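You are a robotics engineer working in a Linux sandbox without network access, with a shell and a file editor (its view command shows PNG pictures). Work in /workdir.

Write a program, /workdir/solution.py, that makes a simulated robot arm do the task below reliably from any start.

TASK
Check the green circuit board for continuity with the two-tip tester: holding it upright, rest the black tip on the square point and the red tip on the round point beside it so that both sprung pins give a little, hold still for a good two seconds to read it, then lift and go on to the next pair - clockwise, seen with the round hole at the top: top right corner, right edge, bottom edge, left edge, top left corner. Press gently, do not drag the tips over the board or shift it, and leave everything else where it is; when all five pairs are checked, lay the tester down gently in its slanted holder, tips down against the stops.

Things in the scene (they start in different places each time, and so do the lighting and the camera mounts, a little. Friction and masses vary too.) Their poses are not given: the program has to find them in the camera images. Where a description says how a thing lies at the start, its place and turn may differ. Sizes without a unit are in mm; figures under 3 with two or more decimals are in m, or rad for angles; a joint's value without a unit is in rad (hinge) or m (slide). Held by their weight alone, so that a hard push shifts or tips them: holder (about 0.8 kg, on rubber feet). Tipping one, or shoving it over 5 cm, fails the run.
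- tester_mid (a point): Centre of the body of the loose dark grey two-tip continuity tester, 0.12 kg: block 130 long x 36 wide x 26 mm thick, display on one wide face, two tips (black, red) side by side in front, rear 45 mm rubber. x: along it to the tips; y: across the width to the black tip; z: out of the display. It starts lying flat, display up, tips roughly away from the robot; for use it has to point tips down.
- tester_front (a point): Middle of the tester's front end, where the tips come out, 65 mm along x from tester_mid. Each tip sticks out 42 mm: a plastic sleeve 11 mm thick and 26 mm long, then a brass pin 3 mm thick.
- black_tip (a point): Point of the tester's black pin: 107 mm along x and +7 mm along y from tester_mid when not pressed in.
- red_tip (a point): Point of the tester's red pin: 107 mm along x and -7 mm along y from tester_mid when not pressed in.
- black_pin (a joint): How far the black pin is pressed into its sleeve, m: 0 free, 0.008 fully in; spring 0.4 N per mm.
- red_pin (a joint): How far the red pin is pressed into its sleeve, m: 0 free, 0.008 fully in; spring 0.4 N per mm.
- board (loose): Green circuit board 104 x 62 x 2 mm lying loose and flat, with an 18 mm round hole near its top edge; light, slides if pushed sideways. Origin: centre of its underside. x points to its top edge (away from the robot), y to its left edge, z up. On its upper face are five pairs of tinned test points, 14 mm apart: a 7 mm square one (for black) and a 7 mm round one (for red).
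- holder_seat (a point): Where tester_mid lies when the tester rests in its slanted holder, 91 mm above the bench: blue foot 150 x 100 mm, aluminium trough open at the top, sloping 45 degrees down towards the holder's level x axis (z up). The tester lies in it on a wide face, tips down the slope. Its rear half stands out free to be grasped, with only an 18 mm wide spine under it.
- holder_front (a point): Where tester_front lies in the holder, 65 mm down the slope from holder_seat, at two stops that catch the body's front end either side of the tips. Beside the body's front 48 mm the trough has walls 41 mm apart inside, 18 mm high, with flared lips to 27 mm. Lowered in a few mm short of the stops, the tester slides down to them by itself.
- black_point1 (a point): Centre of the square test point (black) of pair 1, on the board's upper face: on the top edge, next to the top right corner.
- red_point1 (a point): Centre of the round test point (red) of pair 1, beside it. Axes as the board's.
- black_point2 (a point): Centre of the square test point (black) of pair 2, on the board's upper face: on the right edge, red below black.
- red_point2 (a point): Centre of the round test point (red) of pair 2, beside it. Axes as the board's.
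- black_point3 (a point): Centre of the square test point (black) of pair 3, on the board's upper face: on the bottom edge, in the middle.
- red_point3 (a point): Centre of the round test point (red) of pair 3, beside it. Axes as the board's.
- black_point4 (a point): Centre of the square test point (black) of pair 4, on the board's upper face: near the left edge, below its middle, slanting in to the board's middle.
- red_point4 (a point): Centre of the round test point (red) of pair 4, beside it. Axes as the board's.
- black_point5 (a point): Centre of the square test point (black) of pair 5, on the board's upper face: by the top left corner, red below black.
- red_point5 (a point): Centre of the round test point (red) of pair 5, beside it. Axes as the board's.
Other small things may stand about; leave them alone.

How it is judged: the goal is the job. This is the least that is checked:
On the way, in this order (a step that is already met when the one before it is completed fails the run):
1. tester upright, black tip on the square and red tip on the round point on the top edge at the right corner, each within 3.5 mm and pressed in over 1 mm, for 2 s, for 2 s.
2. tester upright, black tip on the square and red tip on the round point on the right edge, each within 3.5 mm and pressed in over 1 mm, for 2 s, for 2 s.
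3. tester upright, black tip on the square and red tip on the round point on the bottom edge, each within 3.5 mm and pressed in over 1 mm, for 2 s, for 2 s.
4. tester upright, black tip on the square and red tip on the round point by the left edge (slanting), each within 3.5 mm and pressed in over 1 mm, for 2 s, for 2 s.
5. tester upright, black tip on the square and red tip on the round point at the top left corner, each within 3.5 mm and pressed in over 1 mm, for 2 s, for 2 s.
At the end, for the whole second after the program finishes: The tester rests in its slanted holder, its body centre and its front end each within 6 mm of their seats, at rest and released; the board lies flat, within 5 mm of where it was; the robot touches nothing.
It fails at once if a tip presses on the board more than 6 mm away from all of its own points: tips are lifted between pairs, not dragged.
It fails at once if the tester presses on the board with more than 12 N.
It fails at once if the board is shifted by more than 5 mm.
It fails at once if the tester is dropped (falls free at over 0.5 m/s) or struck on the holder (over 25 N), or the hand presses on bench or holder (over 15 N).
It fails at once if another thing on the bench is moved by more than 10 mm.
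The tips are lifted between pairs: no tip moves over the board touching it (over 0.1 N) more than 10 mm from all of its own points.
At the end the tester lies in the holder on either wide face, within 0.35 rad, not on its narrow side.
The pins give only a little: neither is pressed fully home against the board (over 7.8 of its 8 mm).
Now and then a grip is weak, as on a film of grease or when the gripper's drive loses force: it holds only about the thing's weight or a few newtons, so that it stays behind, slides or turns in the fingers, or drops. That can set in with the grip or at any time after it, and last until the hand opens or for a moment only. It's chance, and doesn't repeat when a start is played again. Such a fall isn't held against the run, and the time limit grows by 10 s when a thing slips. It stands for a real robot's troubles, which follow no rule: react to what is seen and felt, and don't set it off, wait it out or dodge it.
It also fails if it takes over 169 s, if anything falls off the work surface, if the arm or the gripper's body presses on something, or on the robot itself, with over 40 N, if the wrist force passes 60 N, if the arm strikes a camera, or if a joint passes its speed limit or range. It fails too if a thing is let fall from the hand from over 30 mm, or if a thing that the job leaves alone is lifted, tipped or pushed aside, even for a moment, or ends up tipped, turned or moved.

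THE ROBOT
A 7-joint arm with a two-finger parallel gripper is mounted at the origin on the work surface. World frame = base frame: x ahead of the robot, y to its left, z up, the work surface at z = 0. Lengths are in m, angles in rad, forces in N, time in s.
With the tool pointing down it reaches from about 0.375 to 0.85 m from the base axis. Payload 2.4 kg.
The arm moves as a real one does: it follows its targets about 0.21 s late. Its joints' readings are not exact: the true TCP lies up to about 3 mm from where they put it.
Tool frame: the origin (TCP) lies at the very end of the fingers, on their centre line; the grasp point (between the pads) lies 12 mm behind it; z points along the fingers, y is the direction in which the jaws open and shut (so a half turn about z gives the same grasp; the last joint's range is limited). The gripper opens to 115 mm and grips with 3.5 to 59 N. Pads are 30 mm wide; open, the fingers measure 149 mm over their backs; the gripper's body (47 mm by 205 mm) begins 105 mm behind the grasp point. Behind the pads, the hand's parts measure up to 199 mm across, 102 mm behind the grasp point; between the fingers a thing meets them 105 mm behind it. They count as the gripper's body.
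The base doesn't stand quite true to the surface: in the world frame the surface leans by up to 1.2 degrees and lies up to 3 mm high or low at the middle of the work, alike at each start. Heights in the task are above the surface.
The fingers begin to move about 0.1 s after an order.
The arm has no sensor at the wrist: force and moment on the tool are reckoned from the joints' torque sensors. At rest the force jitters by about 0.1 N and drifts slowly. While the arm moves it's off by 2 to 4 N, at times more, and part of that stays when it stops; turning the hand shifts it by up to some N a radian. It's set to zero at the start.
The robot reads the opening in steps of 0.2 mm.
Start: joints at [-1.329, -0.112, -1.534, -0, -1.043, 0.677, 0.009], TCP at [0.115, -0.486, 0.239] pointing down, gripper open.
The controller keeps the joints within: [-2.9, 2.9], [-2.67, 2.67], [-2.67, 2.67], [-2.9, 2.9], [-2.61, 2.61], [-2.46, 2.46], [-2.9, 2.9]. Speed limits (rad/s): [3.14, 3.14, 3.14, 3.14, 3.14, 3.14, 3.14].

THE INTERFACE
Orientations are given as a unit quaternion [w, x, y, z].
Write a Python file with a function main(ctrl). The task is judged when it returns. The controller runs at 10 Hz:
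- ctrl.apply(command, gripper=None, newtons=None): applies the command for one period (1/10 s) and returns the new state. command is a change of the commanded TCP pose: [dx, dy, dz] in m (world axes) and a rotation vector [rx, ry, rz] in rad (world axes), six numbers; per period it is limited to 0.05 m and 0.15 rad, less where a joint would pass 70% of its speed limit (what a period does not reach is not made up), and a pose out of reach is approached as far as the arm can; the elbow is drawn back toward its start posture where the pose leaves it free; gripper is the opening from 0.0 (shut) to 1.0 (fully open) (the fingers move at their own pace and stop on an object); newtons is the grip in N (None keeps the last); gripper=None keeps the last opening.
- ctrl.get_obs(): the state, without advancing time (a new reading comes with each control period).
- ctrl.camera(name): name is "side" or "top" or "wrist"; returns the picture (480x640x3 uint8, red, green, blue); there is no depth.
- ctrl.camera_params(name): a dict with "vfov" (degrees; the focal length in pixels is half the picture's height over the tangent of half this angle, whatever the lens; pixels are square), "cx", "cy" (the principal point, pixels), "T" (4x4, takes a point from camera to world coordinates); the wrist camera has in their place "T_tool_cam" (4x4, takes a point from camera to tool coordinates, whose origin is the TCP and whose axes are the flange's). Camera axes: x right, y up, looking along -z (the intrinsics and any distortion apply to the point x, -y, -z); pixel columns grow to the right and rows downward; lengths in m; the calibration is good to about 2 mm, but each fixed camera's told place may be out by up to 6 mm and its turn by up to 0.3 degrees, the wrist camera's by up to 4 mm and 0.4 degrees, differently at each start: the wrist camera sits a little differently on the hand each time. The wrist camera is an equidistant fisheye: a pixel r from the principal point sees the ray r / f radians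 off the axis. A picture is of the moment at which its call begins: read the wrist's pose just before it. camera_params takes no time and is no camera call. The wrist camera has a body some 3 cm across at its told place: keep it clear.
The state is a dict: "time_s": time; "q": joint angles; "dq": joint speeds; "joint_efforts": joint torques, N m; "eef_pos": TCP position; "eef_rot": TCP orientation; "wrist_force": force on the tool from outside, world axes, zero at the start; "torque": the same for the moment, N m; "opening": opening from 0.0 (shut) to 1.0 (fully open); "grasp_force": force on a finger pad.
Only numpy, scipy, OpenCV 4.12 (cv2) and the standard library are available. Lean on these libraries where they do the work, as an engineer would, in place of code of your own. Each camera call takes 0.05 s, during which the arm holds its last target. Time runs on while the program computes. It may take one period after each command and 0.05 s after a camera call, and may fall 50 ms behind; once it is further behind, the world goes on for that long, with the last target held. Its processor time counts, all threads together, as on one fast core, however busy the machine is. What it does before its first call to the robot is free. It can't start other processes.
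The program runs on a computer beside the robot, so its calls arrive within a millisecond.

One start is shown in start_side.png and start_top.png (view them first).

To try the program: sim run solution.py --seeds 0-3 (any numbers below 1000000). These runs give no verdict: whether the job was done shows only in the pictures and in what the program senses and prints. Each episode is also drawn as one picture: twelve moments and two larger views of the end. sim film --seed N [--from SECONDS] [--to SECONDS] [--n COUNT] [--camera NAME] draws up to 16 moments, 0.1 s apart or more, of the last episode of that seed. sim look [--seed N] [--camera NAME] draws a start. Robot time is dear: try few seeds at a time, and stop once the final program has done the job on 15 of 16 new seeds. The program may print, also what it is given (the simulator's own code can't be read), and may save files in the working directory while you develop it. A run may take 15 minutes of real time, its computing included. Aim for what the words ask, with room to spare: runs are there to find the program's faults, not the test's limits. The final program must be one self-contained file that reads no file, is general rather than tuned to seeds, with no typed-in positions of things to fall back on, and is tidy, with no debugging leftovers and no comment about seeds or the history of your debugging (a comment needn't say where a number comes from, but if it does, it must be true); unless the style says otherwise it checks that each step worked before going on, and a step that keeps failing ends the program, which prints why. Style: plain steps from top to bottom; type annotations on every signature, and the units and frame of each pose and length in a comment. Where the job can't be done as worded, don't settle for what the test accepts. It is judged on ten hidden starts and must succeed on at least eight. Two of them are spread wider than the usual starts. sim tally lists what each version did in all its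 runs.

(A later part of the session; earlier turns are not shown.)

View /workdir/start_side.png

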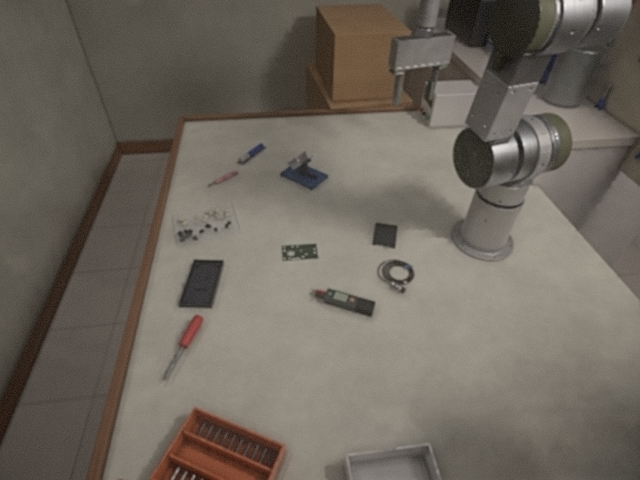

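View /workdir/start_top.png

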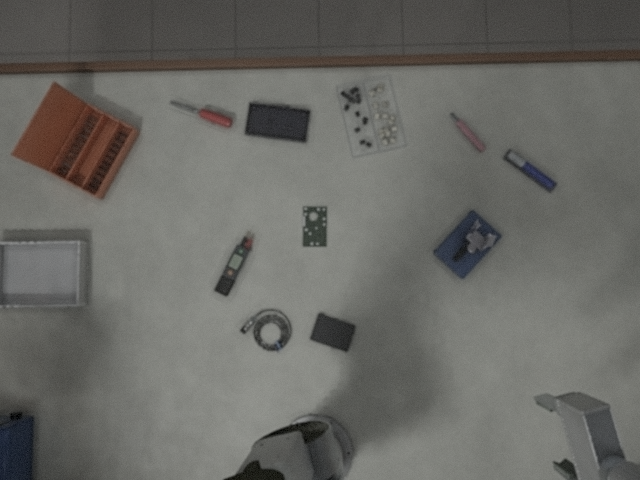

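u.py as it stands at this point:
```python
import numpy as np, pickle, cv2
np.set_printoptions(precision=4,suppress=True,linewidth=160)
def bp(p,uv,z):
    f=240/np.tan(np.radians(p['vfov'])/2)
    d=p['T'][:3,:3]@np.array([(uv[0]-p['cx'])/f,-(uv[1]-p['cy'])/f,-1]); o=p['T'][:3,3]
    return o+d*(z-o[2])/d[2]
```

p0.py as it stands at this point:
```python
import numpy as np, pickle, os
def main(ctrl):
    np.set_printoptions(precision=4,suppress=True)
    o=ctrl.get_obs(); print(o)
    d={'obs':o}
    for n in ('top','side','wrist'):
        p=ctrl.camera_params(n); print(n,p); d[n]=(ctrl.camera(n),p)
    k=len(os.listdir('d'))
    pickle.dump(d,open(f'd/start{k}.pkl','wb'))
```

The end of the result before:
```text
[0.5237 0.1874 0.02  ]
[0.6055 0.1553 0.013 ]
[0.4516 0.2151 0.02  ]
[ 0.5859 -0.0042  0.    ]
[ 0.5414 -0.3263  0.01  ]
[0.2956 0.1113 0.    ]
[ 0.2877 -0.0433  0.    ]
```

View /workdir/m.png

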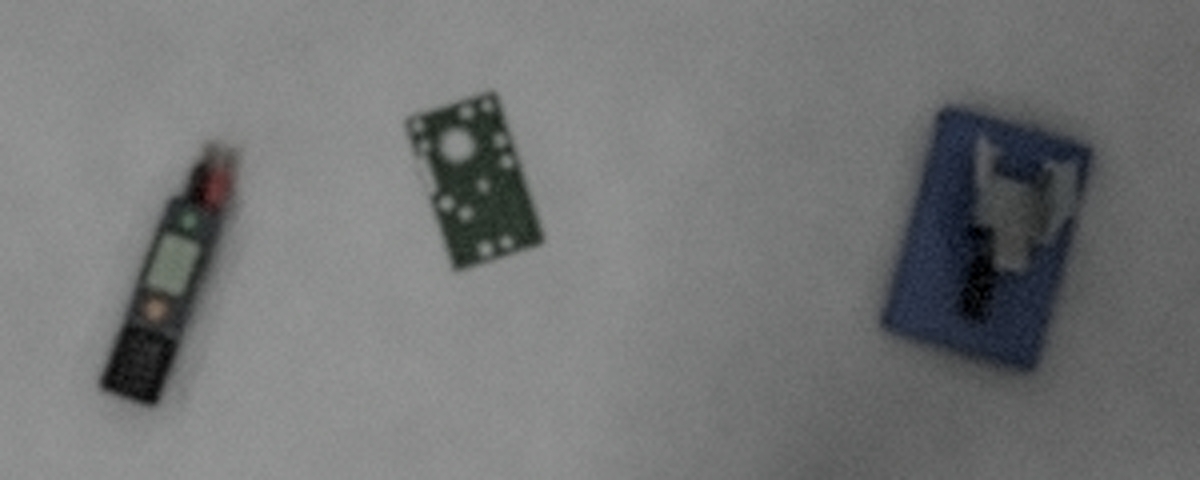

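```bash
cd /workdir; cat > p1.py <<'E'
import numpy as np, pickle, os
from scipy.spatial.transform import Rotation as Ro
def Rof(o): return Ro.from_quat(o['eef_rot'],scalar_first=True)
R0=Ro.from_matrix([[-1,0,0],[0,1,0],[0,0,-1]])
def ori(yaw,pitch=0): return Ro.from_euler('z',yaw,degrees=True)*Ro.from_euler('y',-pitch,degrees=True)*R0
def main(ctrl):
    np.set_printoptions(precision=4,suppress=True)
    o=ctrl.get_obs(); log=[]; shots=[]
    st={'p':o['eef_pos'].copy(),'R':Rof(o)}
    def ap(dp,dr,**k):
        o=ctrl.apply(np.r_[dp,dr],**k); st['p']=st['p']+dp; st['R']=Ro.from_rotvec(dr)*st['R']; log.append((o,st['p'].copy(),st['R'].as_quat())); return o
    def mv(p,R,hold=6):
        dp=np.array(p)-st['p']; dr=(R*st['R'].inv()).as_rotvec()
        n=int(max(np.linalg.norm(dp)/.025,np.linalg.norm(dr)/.07,3))+2
        s=np.diff((1-np.cos(np.linspace(0,np.pi,n+1)))/2)
        for k in s: ap(dp*k,dr*k)
        for _ in range(hold): o=ap(np.zeros(3),np.zeros(3))
        print(round(o['time_s'],1),'err',(o['eef_pos']-st['p'])*1000,(Rof(o)*st['R'].inv()).as_rotvec(),'q',o['q'],'F',o['wrist_force'])
    def shot():
        o=ctrl.get_obs(); shots.append((o,{n:ctrl.camera(n) for n in('wrist','side','top')}))
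    for _ in range(5): ap(np.zeros(3),np.zeros(3))
    mv([.45,-.33,.22],ori(-15));shot()
    mv([.50,-.33,.15],ori(-15));shot()
    mv([.55,0,.15],ori(0));shot()
    mv([.56,0,.03],ori(0));shot()
    mv([.50,.19,.10],ori(-20));shot()
    mv([.49,.20,.10],ori(-20,25));shot()
    mv([.49,.20,.10],ori(-20,40));shot()
    mv([.58,0,.17],ori(0,0))
    mv([.58,0,.17],ori(0,-45));shot()
    mv([.58,0,.17],ori(-90,-45));shot()
    mv([.58,0,.17],ori(0,-45))
    mv([.58,0,.17],ori(90,-45));shot()
    pickle.dump(dict(log=log,shots=shots,par={n:ctrl.camera_params(n) for n in('wrist','side','top')}),open('d/p1.pkl','wb'))
E
sim run p1.py --seeds 1
```

```text
seed 1: ran (26.99 s, 0.09 s of it while the program computed)
  peaks (forces smoothed over 0.04 s; joint_speed as a share of its limit): {'wrist_N': 1.81, 'joint_speed': 0.67}
  printed:
    2.8 err [ 0.3965 -6.2946  8.5671] [-0.0061 -0.0172 -0.001 ] q [-0.6381  0.0403 -1.4153  0.0054 -0.9663  0.7022 -0.3747] F [ 0.1548  5.2582 -1.3227]
    4.0 err [ 0.4031 -5.455   8.447 ] [-0.0048 -0.0172 -0.0004] q [-0.5876  0.174  -1.4151  0.0056 -0.8859  0.6496 -0.3256] F [ 1.2959  6.3589 -1.074 ]
    6.3 err [ 0.736  -6.5332  8.4167] [-0.0013 -0.0184 -0.0011] q [-0.0028  0.0309 -1.5589 -0.0013 -0.942   0.5914 -0.0017] F [-0.0995  4.4052  0.2604]
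    7.7 err [ 1.3095 -5.9993  9.3078] [-0.0013 -0.0195 -0.0001] q [-0.0018  0.1549 -1.6699 -0.0013 -0.8401  0.4573 -0.0013] F [0.5857 4.8899 0.9705]
    9.4 err [ 0.9033 -6.4406  7.7673] [-0.0074 -0.0166 -0.0007] q [ 0.371   0.0213 -1.6674 -0.013  -0.9242  0.5159  0.7224] F [ 1.4962  3.9134 -0.8758]
    10.9 err [ 1.0465 -6.1715  9.0298] [-0.0065 -0.0167 -0.0019] q [ 0.7488 -0.2884 -2.0531 -0.4342 -0.9264  0.2673  1.2243] F [1.5222 4.9887 1.6988]
    12.2 err [ 1.0936 -5.7874  8.7997] [-0.0056 -0.0168 -0.0014] q [ 1.0068 -0.3455 -2.253  -0.7664 -0.9353  0.2447  1.6425] F [-0.1607  4.311   0.3985]
    14.2 err [-1.5527 -2.7077  6.8955] [-0.0059 -0.0276 -0.0047] q [ 0.0081  0.0995 -1.4505 -0.0062 -0.9622  0.6019  0.0127] F [ 1.2362  6.8648 -1.7173]
    16.1 err [ 0.3806 -3.1289  6.5497] [-0.0077 -0.0303 -0.0004] q [ 0.0043  1.0072 -0.4872 -0.0035 -0.7627  1.6396  0.0061] F [ 1.521   4.7908 -4.9064]
    19.3 err [-1.8601 -2.5021  6.8324] [-0.0274  0.0085  0.0001] q [-0.5125  0.3479 -1.3932  0.6564 -0.8633  0.9236  1.0776] F [ 0.3935 -2.6128 -2.9366]
    22.4 err [-0.8954 -3.2502  6.7726] [-0.0072 -0.0275 -0.001 ] q [ 0.0037  0.9953 -0.5105 -0.0029 -0.7371  1.6566  0.0063] F [ 2.663   5.3542 -3.9696]
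    25.4 err [-1.8476 -3.6911  6.8615] [ 0.0275 -0.0067 -0.0009] q [ 0.5094  0.3376 -1.4451 -0.6576 -0.8575  0.8856 -1.044 ] F [-2.4405  9.6453 -2.9635]
seed 1 drawn, picture: /workdir/pics/film_2_1.png
1 run
```

```bash
cd /workdir; python3 -c "
from u import *
d=pickle.load(open('d/p1.pkl','rb'));S=d['shots']
for l in d['log'][:8]: print(l[0]['eef_pos'],l[0]['wrist_force'])
w=[s[1]['wrist'][...,::-1] for s in S]
cv2.imwrite('m.png',np.vstack([np.hstack(w[0:2]),np.hstack(w[2:4]),np.hstack(w[4:6])]))
w=[s[1]['side'][...,::-1] for s in S]
cv2.imwrite('m2.png',np.vstack([np.hstack([w[4],w[6]]),np.hstack(w[7:9]),np.hstack([w[9],S[7][1]['wrist'][...,::-1]])]))
"
```

View /workdir/m.png

View /workdir/m2.png

```text
[ 0.1145 -0.4802  0.2296] [ 0.1625  0.1768 -0.4686]
[ 0.1145 -0.4803  0.2298] [ 0.0411  0.0652 -0.5031]
[ 0.1145 -0.4803  0.2297] [-0.1565  0.3902 -0.5575]
[ 0.1145 -0.4803  0.2297] [ 0.0424  0.5181 -0.4626]
[ 0.1146 -0.4804  0.2298] [-0.1021  0.6739 -0.2634]
[ 0.1145 -0.4802  0.2297] [-0.1278  0.4869 -0.4898]
[ 0.1146 -0.4804  0.2298] [-0.7827  0.1492 -0.3974]
[ 0.1187 -0.4791  0.2308] [-1.7105  0.7034 -1.505 ]
```

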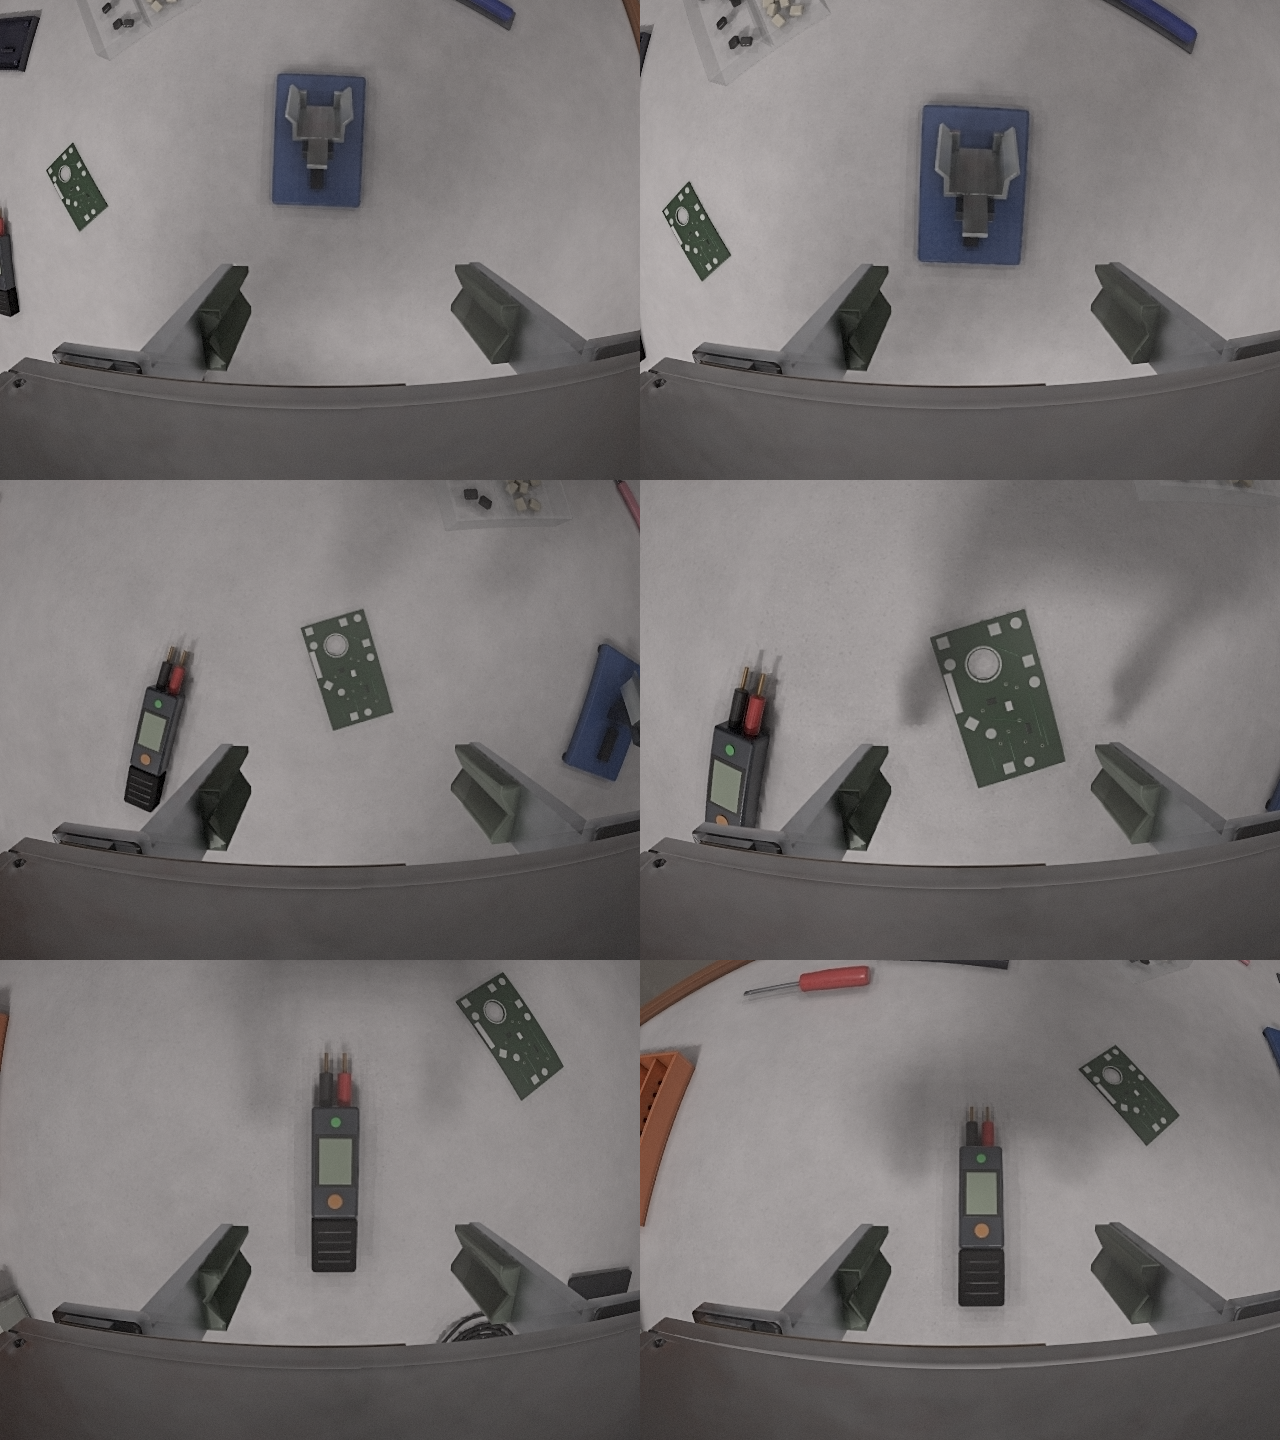

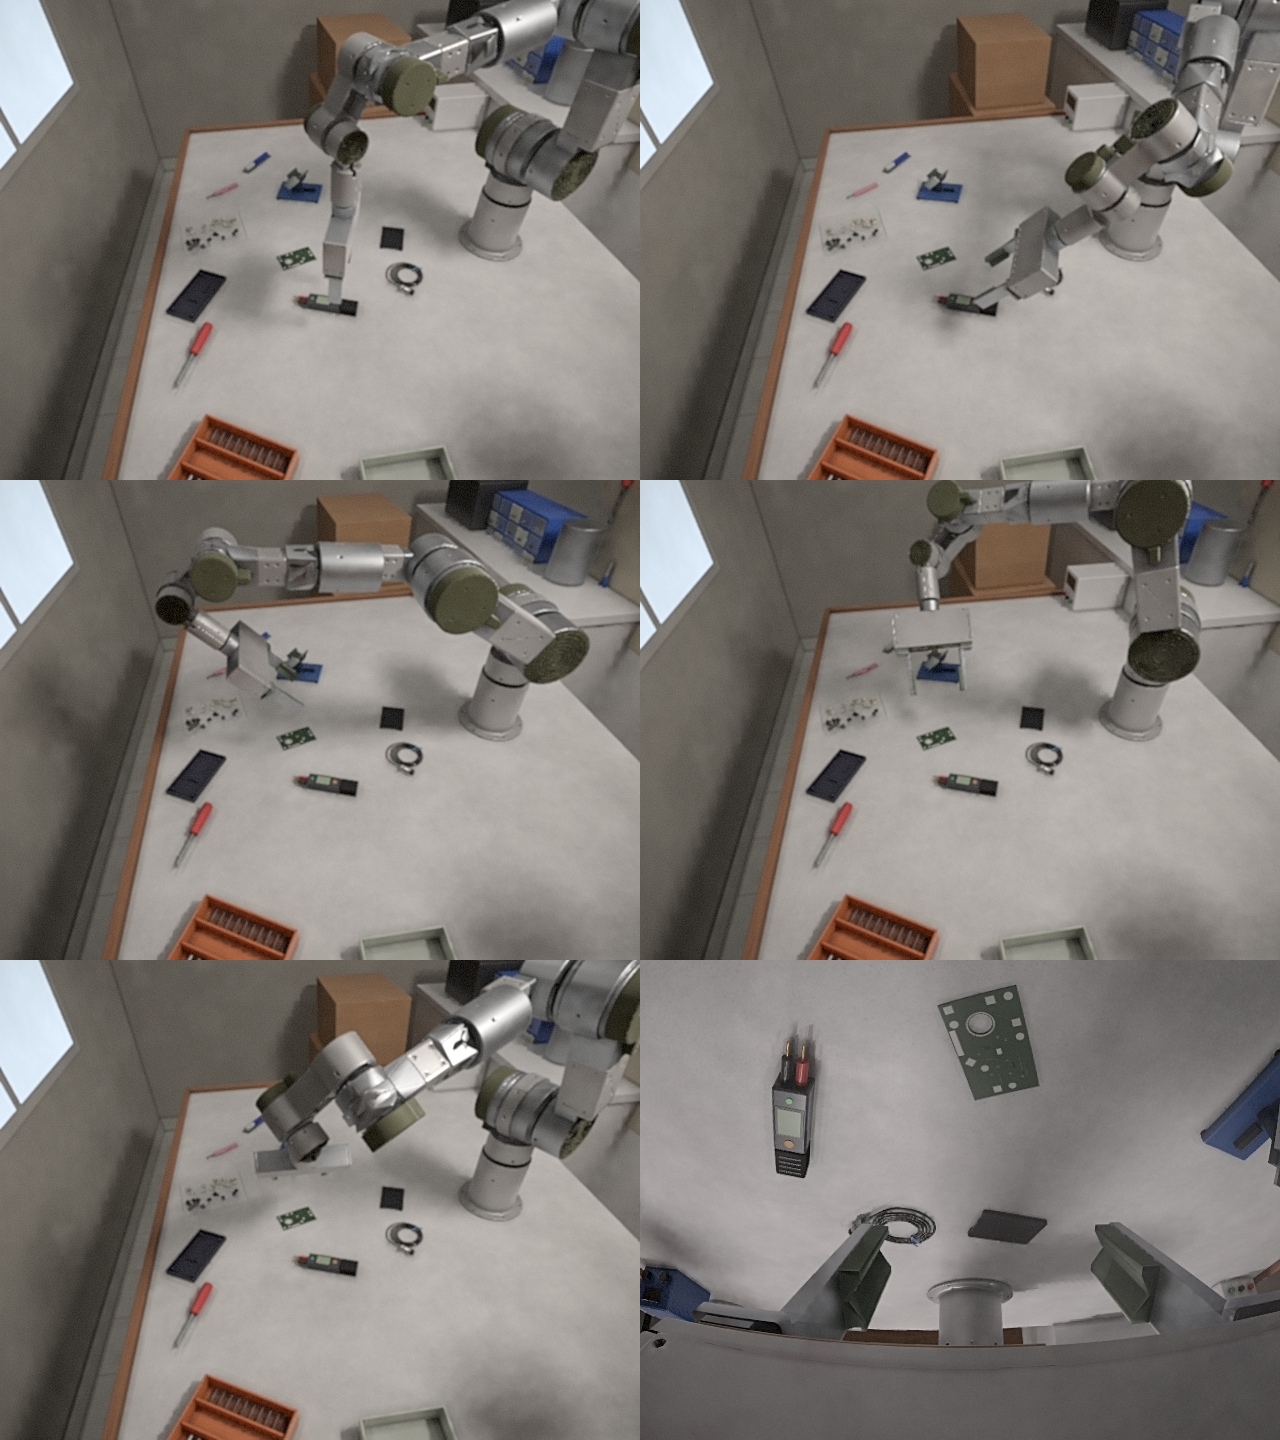

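```bash
cd /workdir; cat > kin.py <<'E'
from u import *
from scipy.spatial.transform import Rotation as Ro
from scipy.optimize import least_squares
import itertools
d=pickle.load(open('d/p1.pkl','rb'));L=d['log']
Q=np.array([l[0]['q'] for l in L]);P=np.array([l[0]['eef_pos'] for l in L]);R=Ro.from_quat([l[0]['eef_rot'] for l in L],scalar_first=True)
best=[]
for s in itertools.product((1,-1),repeat=2):
    ax=np.array([[0,0,1],[0,1,0],[0,-1,0],[0,0,s[0]],[0,-1,0],[0,1,0],[0,0,s[1]]])
    r=Ro.identity(len(Q))
    for i in range(7): r=r*Ro.from_rotvec(Q[:,i:i+1]*ax[i])
    e=r.inv()*R; m=e.mean(); print(s,(e*m.inv()).magnitude().max(),m.as_rotvec())
    best.append(((e*m.inv()).magnitude().max(),ax))
ax=min(best,key=lambda b:b[0])[1]
r=Ro.identity(len(Q));A=[np.tile(np.eye(3),(len(Q),1,1))[:,:,[2]]]
cols={0:[],1:[0,2],2:[1,2],3:[0,2],4:[0,2],5:[1,2],6:[0,2]}
names=['base z']
for i in range(7):
    r=r*Ro.from_rotvec(Q[:,i:i+1]*ax[i]); c={0:[0,1],1:[0,2],2:[0,2],3:[0,1],4:[0,2],5:[0,2],6:[0,1]}[i]
    A.append(r.as_matrix()[:,:,c]); names+=[f'{i+1}{"xyz"[k]}' for k in c]
A=np.concatenate(A,2).reshape(-1,len(names))
x,res,rk,sv=np.linalg.lstsq(A,P.ravel(),rcond=None);print(dict(zip(names,x.round(4))),np.abs(A@x-P.ravel()).max(),rk)
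E
python3 kin.py
python3 -c "
from u import *
d=pickle.load(open('d/p1.pkl','rb'));S=d['shots']
w=[s[1]['wrist'][...,::-1] for s in S]
z=lambda i,x,y,s:cv2.resize(i[y:y+s,x:x+s],(700,700),interpolation=cv2.INTER_CUBIC)
g=lambda i:(255*(i/255.)**.6).astype('uint8')
cv2.imwrite('m.png',np.vstack([np.hstack([g(z(w[1],245,95,180)),z(w[3],260,120,200)]),np.hstack([g(z(w[3],140,240,150)),g(z(w[4],210,80,240))])]))
"
```

View /workdir/m.png

```text
(1, 1) 7.910736190467277e-16 [-0. -0.  0.]
(1, -1) 3.0375651932871177 [ 0.    -0.     0.249]
(-1, 1) 1.571397116858512 [-0.0156  0.0709 -0.0778]
(-1, -1) 2.5767183605232606 [-0.006   0.      0.1924]
{'base z': np.float64(0.3222), '1x': np.float64(-0.0), '1y': np.float64(0.0124), '2x': np.float64(0.0), '2z': np.float64(0.3241), '3x': np.float64(0.0), '3z': np.float64(0.4574), '4x': np.float64(-0.0), '4y': np.float64(-0.0168), '5x': np.float64(0.0), '5z': np.float64(0.1338), '6x': np.float64(0.0), '6z': np.float64(0.3694), '7x': np.float64(0.0), '7y': np.float64(0.0)} 1.0824674490095276e-15 15
```

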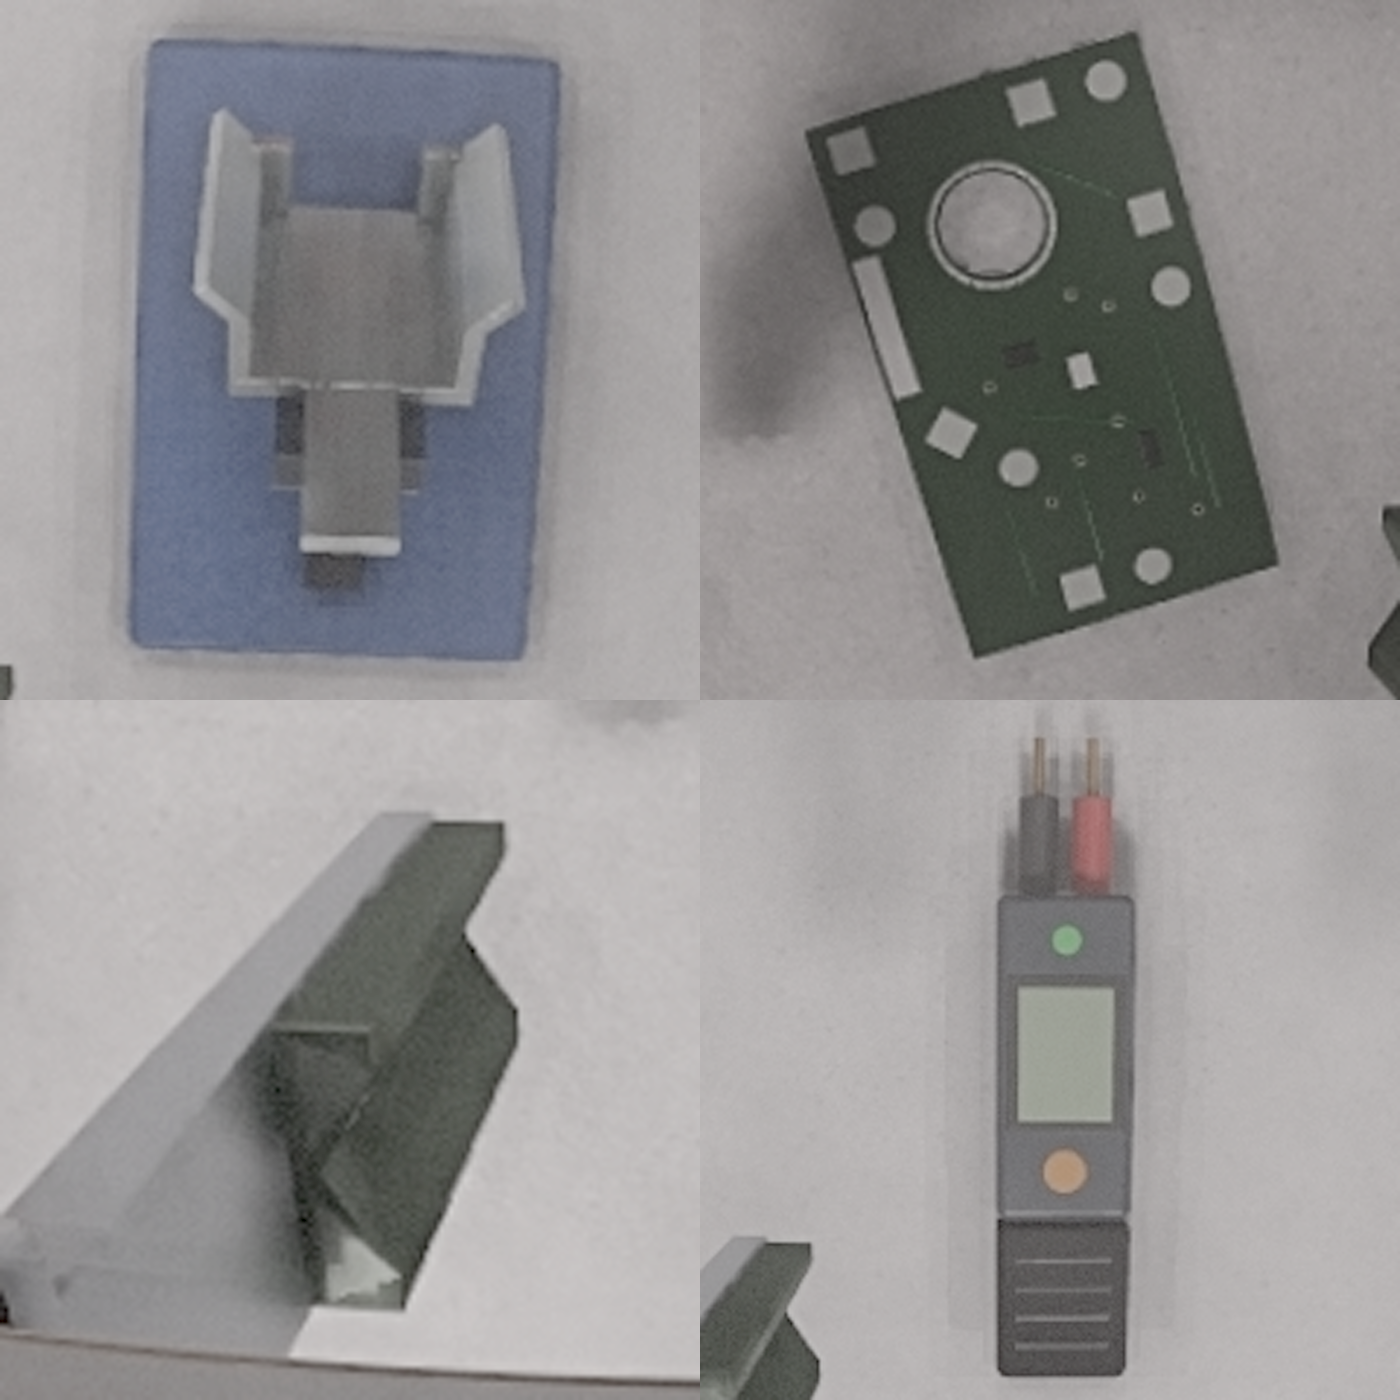

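```bash
cd /workdir; sim run p0.py --seeds 2-11 | grep -E "^seed .*ran"; ls d; python3 -c "
from u import *
import glob
D=[pickle.load(open(f,'rb')) for f in sorted(glob.glob('d/start*.pkl'))]
for d in D: print(d['wrist'][1]['T_tool_cam'][:3,3],d['wrist'][1]['T_tool_cam'][:3,2],d['wrist'][1]['vfov'],d['wrist'][1]['cx'],d['wrist'][1]['cy'],d['obs']['eef_pos'])
w=[d['top'][0][60:380,100:560,::-1] for d in D]+[D[0]['top'][0][60:380,100:560]*0]
cv2.imwrite('m.png',np.vstack([np.hstack(w[i:i+3]) for i in range(0,12,3)]))
w=[d['wrist'][0][220:400,100:560,::-1] for d in D];w.append(w[0]*0)
cv2.imwrite('m2.png',np.vstack([np.hstack(w[i:i+3]) for i in range(0,12,3)]))
"
```

View /workdir/m.png

View /workdir/m2.png

```text
seed 2: ran (1.45 s)
seed 3: ran (1.45 s)
seed 4: ran (1.45 s)
seed 5: ran (1.45 s)
seed 6: ran (1.45 s)
seed 7: ran (1.45 s)
seed 8: ran (1.45 s)
seed 9: ran (1.45 s)
seed 10: ran (1.45 s)
seed 11: ran (1.45 s)
p1.pkl
start0.pkl
start10.pkl
start11.pkl
start2.pkl
start3.pkl
start4.pkl
start5.pkl
start6.pkl
start7.pkl
start8.pkl
start9.pkl
[-0.071   0.0195 -0.1935] [-0.2296  0.0016 -0.9733] 65.70646984690485 323.0878888978938 240.48658499368506 [ 0.1145 -0.4805  0.2301]
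[-0.071   0.0195 -0.1935] [-0.2296  0.0016 -0.9733] 65.70646984690485 323.0878888978938 240.48658499368506 [ 0.1145 -0.4805  0.2301]
[-0.071   0.0195 -0.1935] [-0.2296  0.0016 -0.9733] 65.70646984690485 323.0878888978938 240.48658499368506 [ 0.1145 -0.4805  0.2301]
[-0.071   0.0195 -0.1935] [-0.2296  0.0016 -0.9733] 65.70646984690485 323.0878888978938 240.48658499368506 [ 0.1145 -0.4805  0.2301]
[-0.071   0.0195 -0.1935] [-0.2296  0.0016 -0.9733] 65.70646984690485 323.0878888978938 240.48658499368506 [ 0.1145 -0.4805  0.2301]
[-0.071   0.0195 -0.1935] [-0.2296  0.0016 -0.9733] 65.70646984690485 323.0878888978938 240.48658499368506 [ 0.1145 -0.4805  0.2301]
[-0.071   0.0195 -0.1935] [-0.2296  0.0016 -0.9733] 65.70646984690485 323.0878888978938 240.48658499368506 [ 0.1145 -0.4805  0.2301]
[-0.071   0.0195 -0.1935] [-0.2296  0.0016 -0.9733] 65.70646984690485 323.0878888978938 240.48658499368506 [ 0.1145 -0.4805  0.2301]
[-0.071   0.0195 -0.1935] [-0.2296  0.0016 -0.9733] 65.70646984690485 323.0878888978938 240.48658499368506 [ 0.1145 -0.4805  0.2301]
[-0.071   0.0195 -0.1935] [-0.2296  0.0016 -0.9733] 65.70646984690485 323.0878888978938 240.48658499368506 [ 0.1145 -0.4805  0.2301]
[-0.071   0.0195 -0.1935] [-0.2296  0.0016 -0.9733] 65.70646984690485 323.0878888978938 240.48658499368506 [ 0.1145 -0.4805  0.2301]
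```

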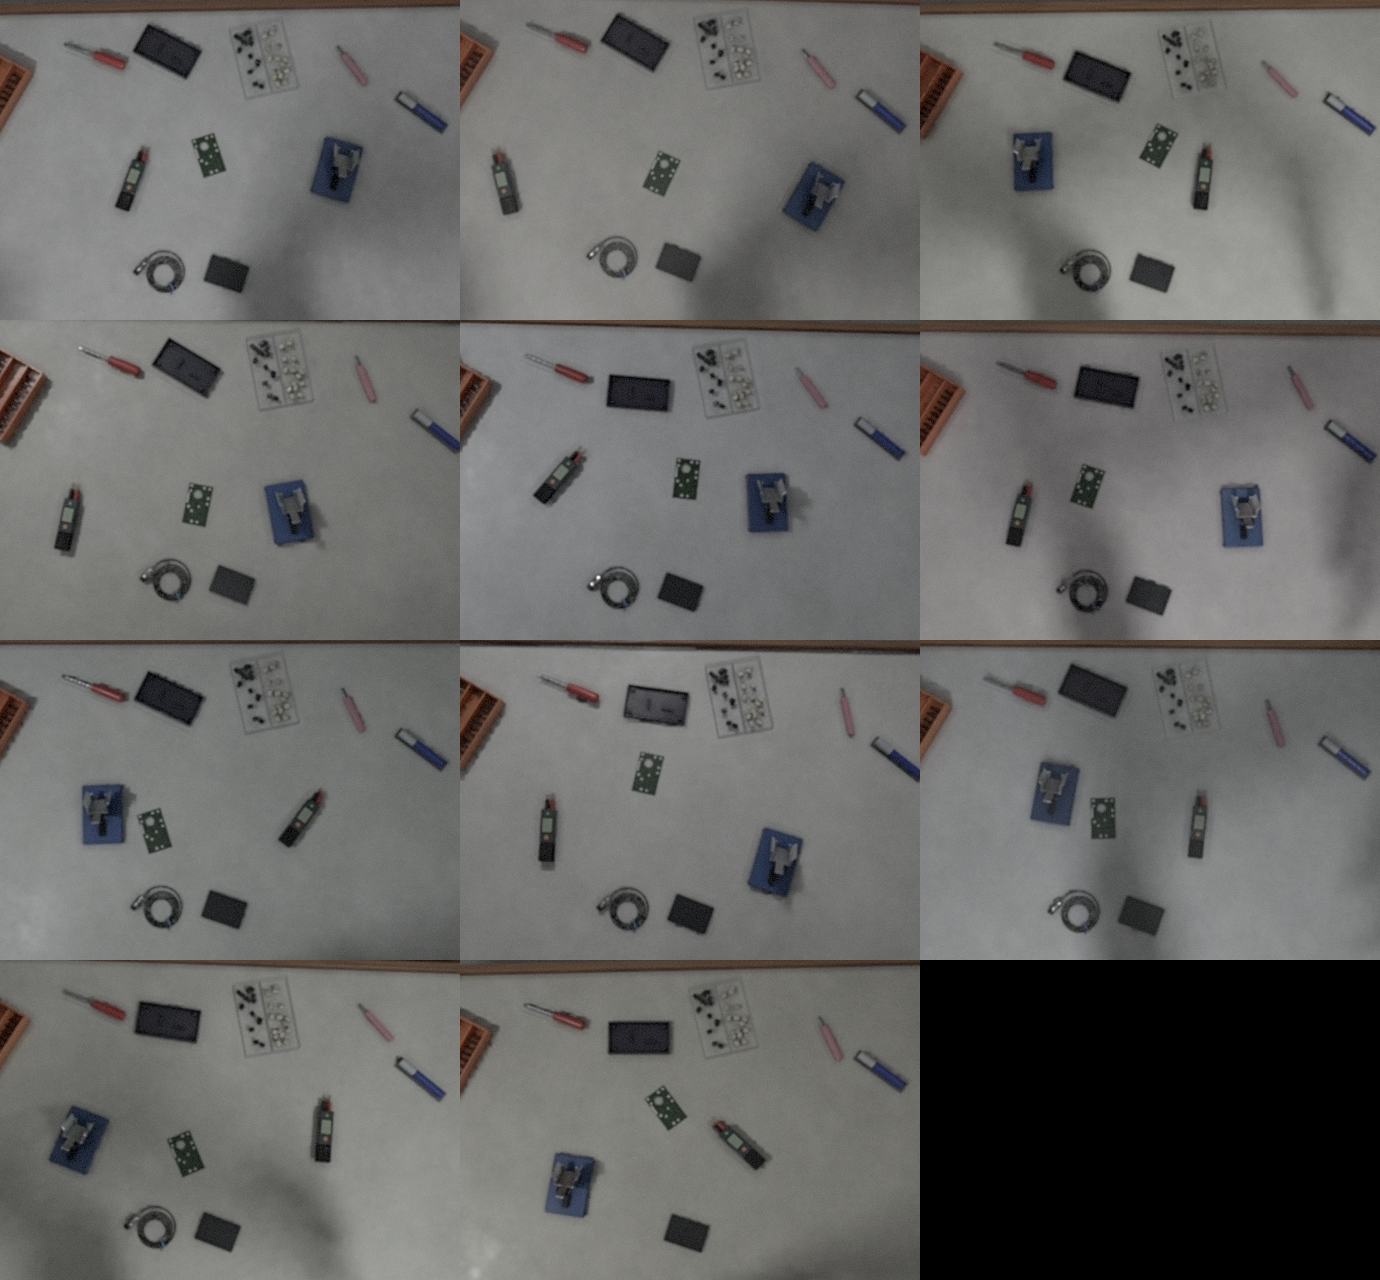

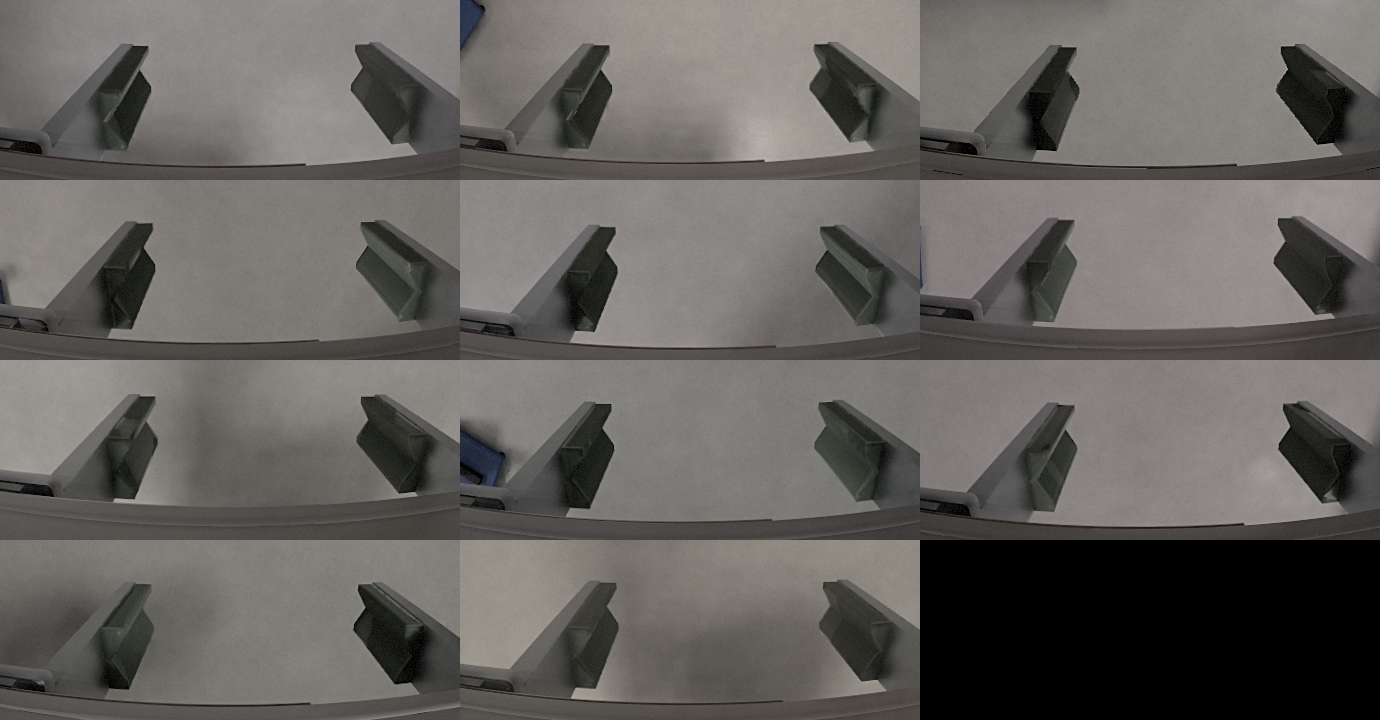

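```bash
cd /workdir; cat > v.py <<'E'
from u import *
from scipy.spatial.transform import Rotation as Ro
from scipy.optimize import least_squares
def pose(p,R):
    T=np.eye(4);T[:3,:3]=R.as_matrix();T[:3,3]=p;return T
def tool(o): return pose(o['eef_pos'],Ro.from_quat(o['eef_rot'],scalar_first=True))
class V:
    def __init__(s,im,p,T): s.im=im;s.T=T;s.f=240/np.tan(np.radians(p['vfov'])/2);s.c=np.array([p['cx'],p['cy']])
    def pr(s,P):
        c=(P-s.T[:3,3])@s.T[:3,:3]*[1,-1,-1];r=np.hypot(c[...,0],c[...,1])+1e-12
        return s.c+c[...,:2]*(s.f*np.arctan2(r,c[...,2])/r)[...,None]
    def ray(s,uv):
        a=(np.array(uv)-s.c)/s.f;r=np.linalg.norm(a);return s.T[:3,:3]@np.array([a[0]/r*np.sin(r),-a[1]/r*np.sin(r),-np.cos(r)])
    def rect(s,T,hx,hy,res):
        X,Y=np.meshgrid(np.arange(hx,-hx-1e-9,-res),np.arange(hy,-hy-1e-9,-res),indexing='ij')
        uv=s.pr(np.stack([X,Y,0*X],-1)@T[:3,:3].T+T[:3,3]).astype('f4');return cv2.remap(s.im,uv,None,cv2.INTER_CUBIC)
def tri(vs,uvs):
    r=least_squares(lambda p:np.concatenate([v.pr(p)-u for v,u in zip(vs,uvs)]),[.5,0,0]);return r.x,r.fun
E
python3 -c "
from v import *
import glob
d=pickle.load(open('d/p1.pkl','rb'));S=d['shots'];p=d['par']['wrist']
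w=[s[1]['wrist'][...,::-1] for s in S]
z=lambda i,x,y,s,k:cv2.resize(i[y:y+s,x:x+s],None,fx=k,fy=k,interpolation=cv2.INTER_CUBIC)
g=lambda i:(255*(i/255.)**.6).astype('uint8')
cv2.imwrite('m.png',np.vstack([np.hstack([g(z(w[0],240,60,160,4)),g(z(w[2],480,150,160,4))]),np.hstack([g(z(w[3],185,250,128,5)),g(z(w[3],420,250,128,5))])]))
cv2.imwrite('m2.png',g(z(S[2][1]['side'][...,::-1],260,150,80,8)))
"
```

View /workdir/m.png

View /workdir/m2.png

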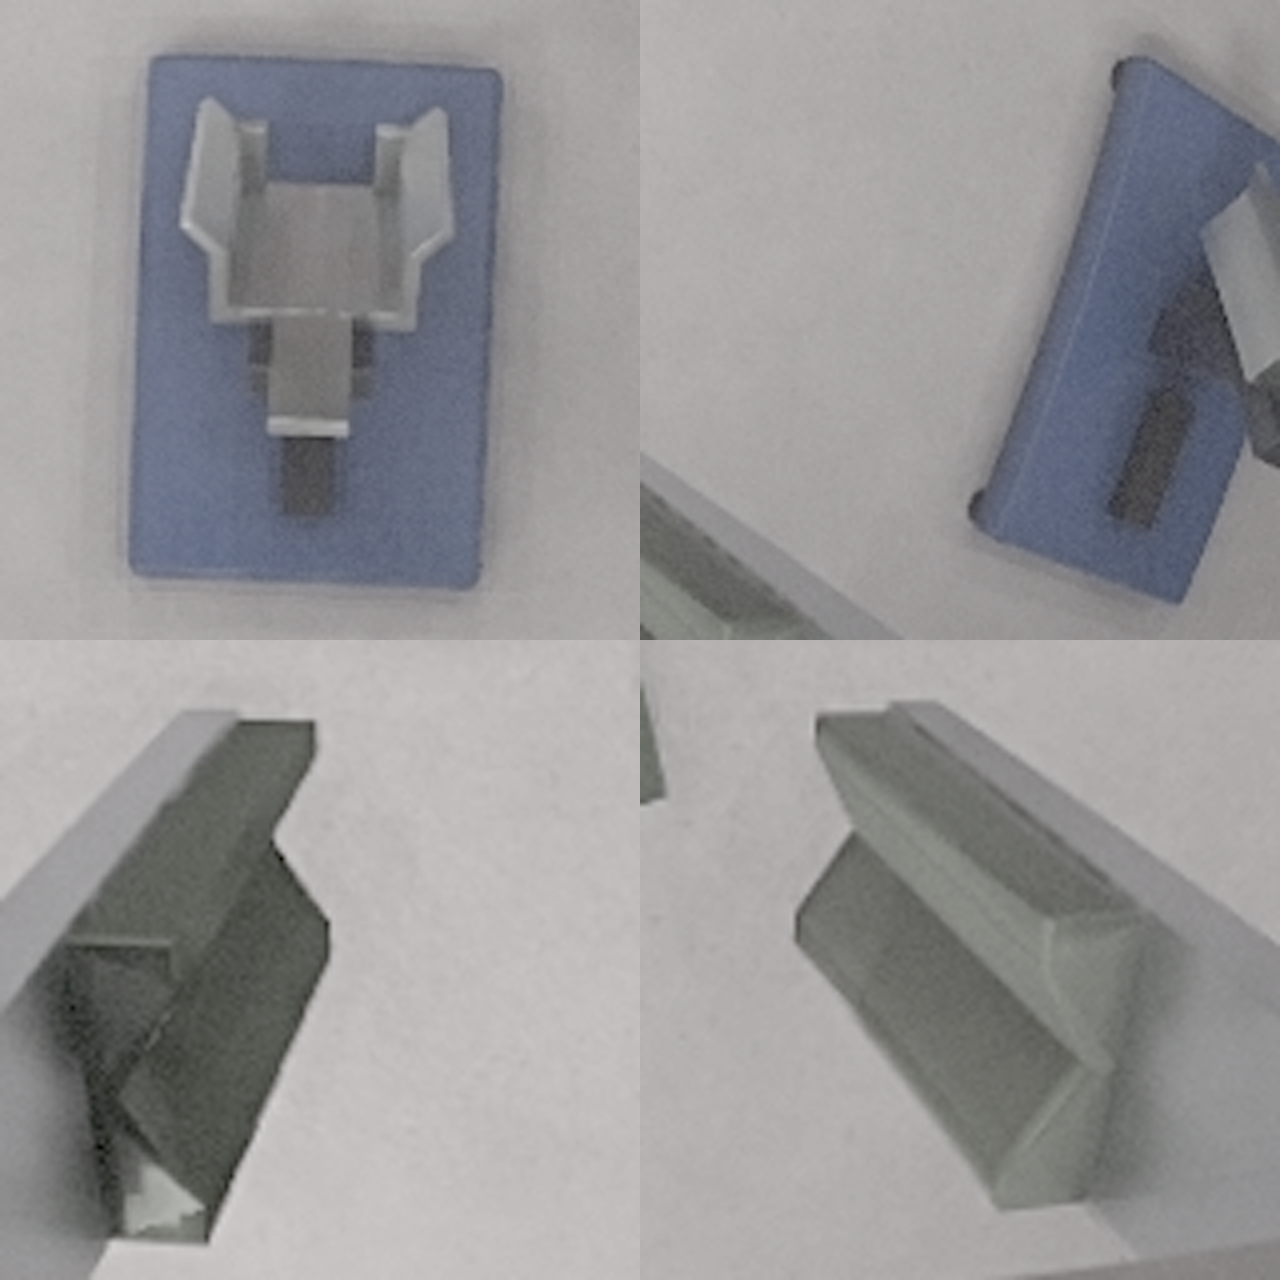

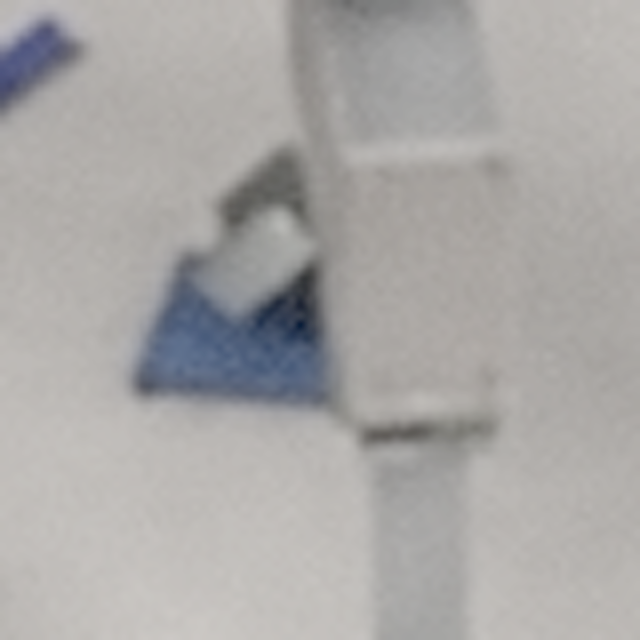

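```bash
cd /workdir; cat >> v.py <<'E'
def edges(segs,step=.002):
    P=[];D=[]
    for a,b in segs:
        a=np.array(a,float)/1e3;b=np.array(b,float)/1e3;n=max(2,int(np.linalg.norm(b-a)/step))
        P.append(a+((np.arange(n)+.5)/n)[:,None]*(b-a));D.append(np.tile((b-a)/np.linalg.norm(b-a),(n,1)))
    return np.concatenate(P),np.concatenate(D)
def ap(T,P): return P@T[:3,:3].T+T[:3,3]
def search(v,ch,P,D,T,w):
    uv=v.pr(ap(T,P));t=v.pr(ap(T,P+D*1e-4))-uv;t/=np.linalg.norm(t,axis=1)[:,None];n=np.c_[t[:,1],-t[:,0]]
    s=np.arange(-w-1,w+1.01,.25)
    pr=cv2.remap(ch,(uv[:,None]+s[None,:,None]*n[:,None]).astype('f4'),None,cv2.INTER_CUBIC)
    g=pr[:,8:]-pr[:,:-8];k=g.argmax(1)
    return uv+s[4:-4][k][:,None]*n,n,g.max(1)
def fit(v,ch,m,T,sig,ws=(8,3,2)):
    P,D=m;x=np.zeros(6);mv=lambda x:T@pose(x[:3]*sig[:3],Ro.from_rotvec(x[3:]*sig[3:]));sig=np.array(sig)
    for w in ws:
        q,n,g=search(v,ch,P,D,mv(x),w)
        f=lambda x:np.r_[((v.pr(ap(mv(x),P))-q)*n).sum(1)/.5,x]
        x=least_squares(f,x,loss='soft_l1').x
    return mv(x),f(x)[:-6]*.5,g
def fingers(a=12.5):
    s=[((-a,65,0),(-a,58.5,0)),((-a,-58.5,0),(-a,-65,0)),((a,57.5,-3),(a,57.5,-40)),((a,-57.5,-40),(a,-57.5,-3)),((3,63,0),(a-4.5,58.5,0)),((a-4.5,-58.5,0),(3,-63,0))]
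    return edges([(b,a) for a,b in s[:4]] if 0 else s[:4],.001)
E
cat > f.py <<'E'
from v import *
import glob
D=[pickle.load(open(f,'rb')) for f in sorted(glob.glob('d/start*.pkl'))]
for a in (12,13,14):
  X=[];out=[]
  for d in D:
    im,p=d['wrist'];v=V(im,p,p['T_tool_cam']);ch=cv2.GaussianBlur(im.astype('f4').mean(2),(0,0),.6)
    m=fingers(a);T,r,g=fit(v,ch,m,np.eye(4),[.004]*3+[1e-6]*3,(12,6,2,2));X.append(np.r_[T[:3,3]*1e3,r.std(),np.median(g)])
    o=cv2.resize(im[...,::-1],None,fx=3,fy=3,interpolation=cv2.INTER_CUBIC)
    for u in v.pr(ap(T,m[0])): cv2.circle(o,tuple(int(k) for k in u*3+1.5),1,(0,0,255),-1)
    out.append(o[750:1140,570:1600])
  X=np.array(X);print(a,X.mean(0),X.std(0))
print(X);cv2.imwrite('m.png',np.vstack(out[:3]))
E
python3 f.py
```

View /workdir/m.png

```text
12 [ 2.287   0.0862  9.0492  0.7429 61.8906] [ 1.6467  1.4467  2.1785  0.068  12.6356]
13 [ 1.3581  0.0677  2.7463  0.3472 72.8659] [ 1.6589  1.4471  1.9438  0.0845 11.5968]
14 [ 0.3801  0.0772 -3.7316  0.2516 74.8765] [ 1.645   1.4421  1.8244  0.0499 12.0347]
[[ 1.1986  2.7798 -4.6658  0.1973 72.1536]
 [ 1.9717  2.4172 -1.4207  0.1836 83.496 ]
 [ 2.8672 -1.1385 -2.4118  0.3285 97.7058]
 [-0.5604 -0.3906 -5.699   0.2175 78.557 ]
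 [ 2.4011 -0.9475 -3.8094  0.2419 81.6883]
 [-1.3296 -0.0061 -1.4827  0.2269 84.4172]
 [-2.9191 -0.8068 -1.8528  0.2755 59.1409]
 [-0.1779  0.5804 -5.2002  0.2662 77.5425]
 [-0.0984 -1.0759 -7.3573  0.1987 72.5549]
 [ 1.1419  1.2552 -2.9251  0.3051 61.5453]
 [-0.3142 -1.8178 -4.2223  0.3261 54.8395]]
```

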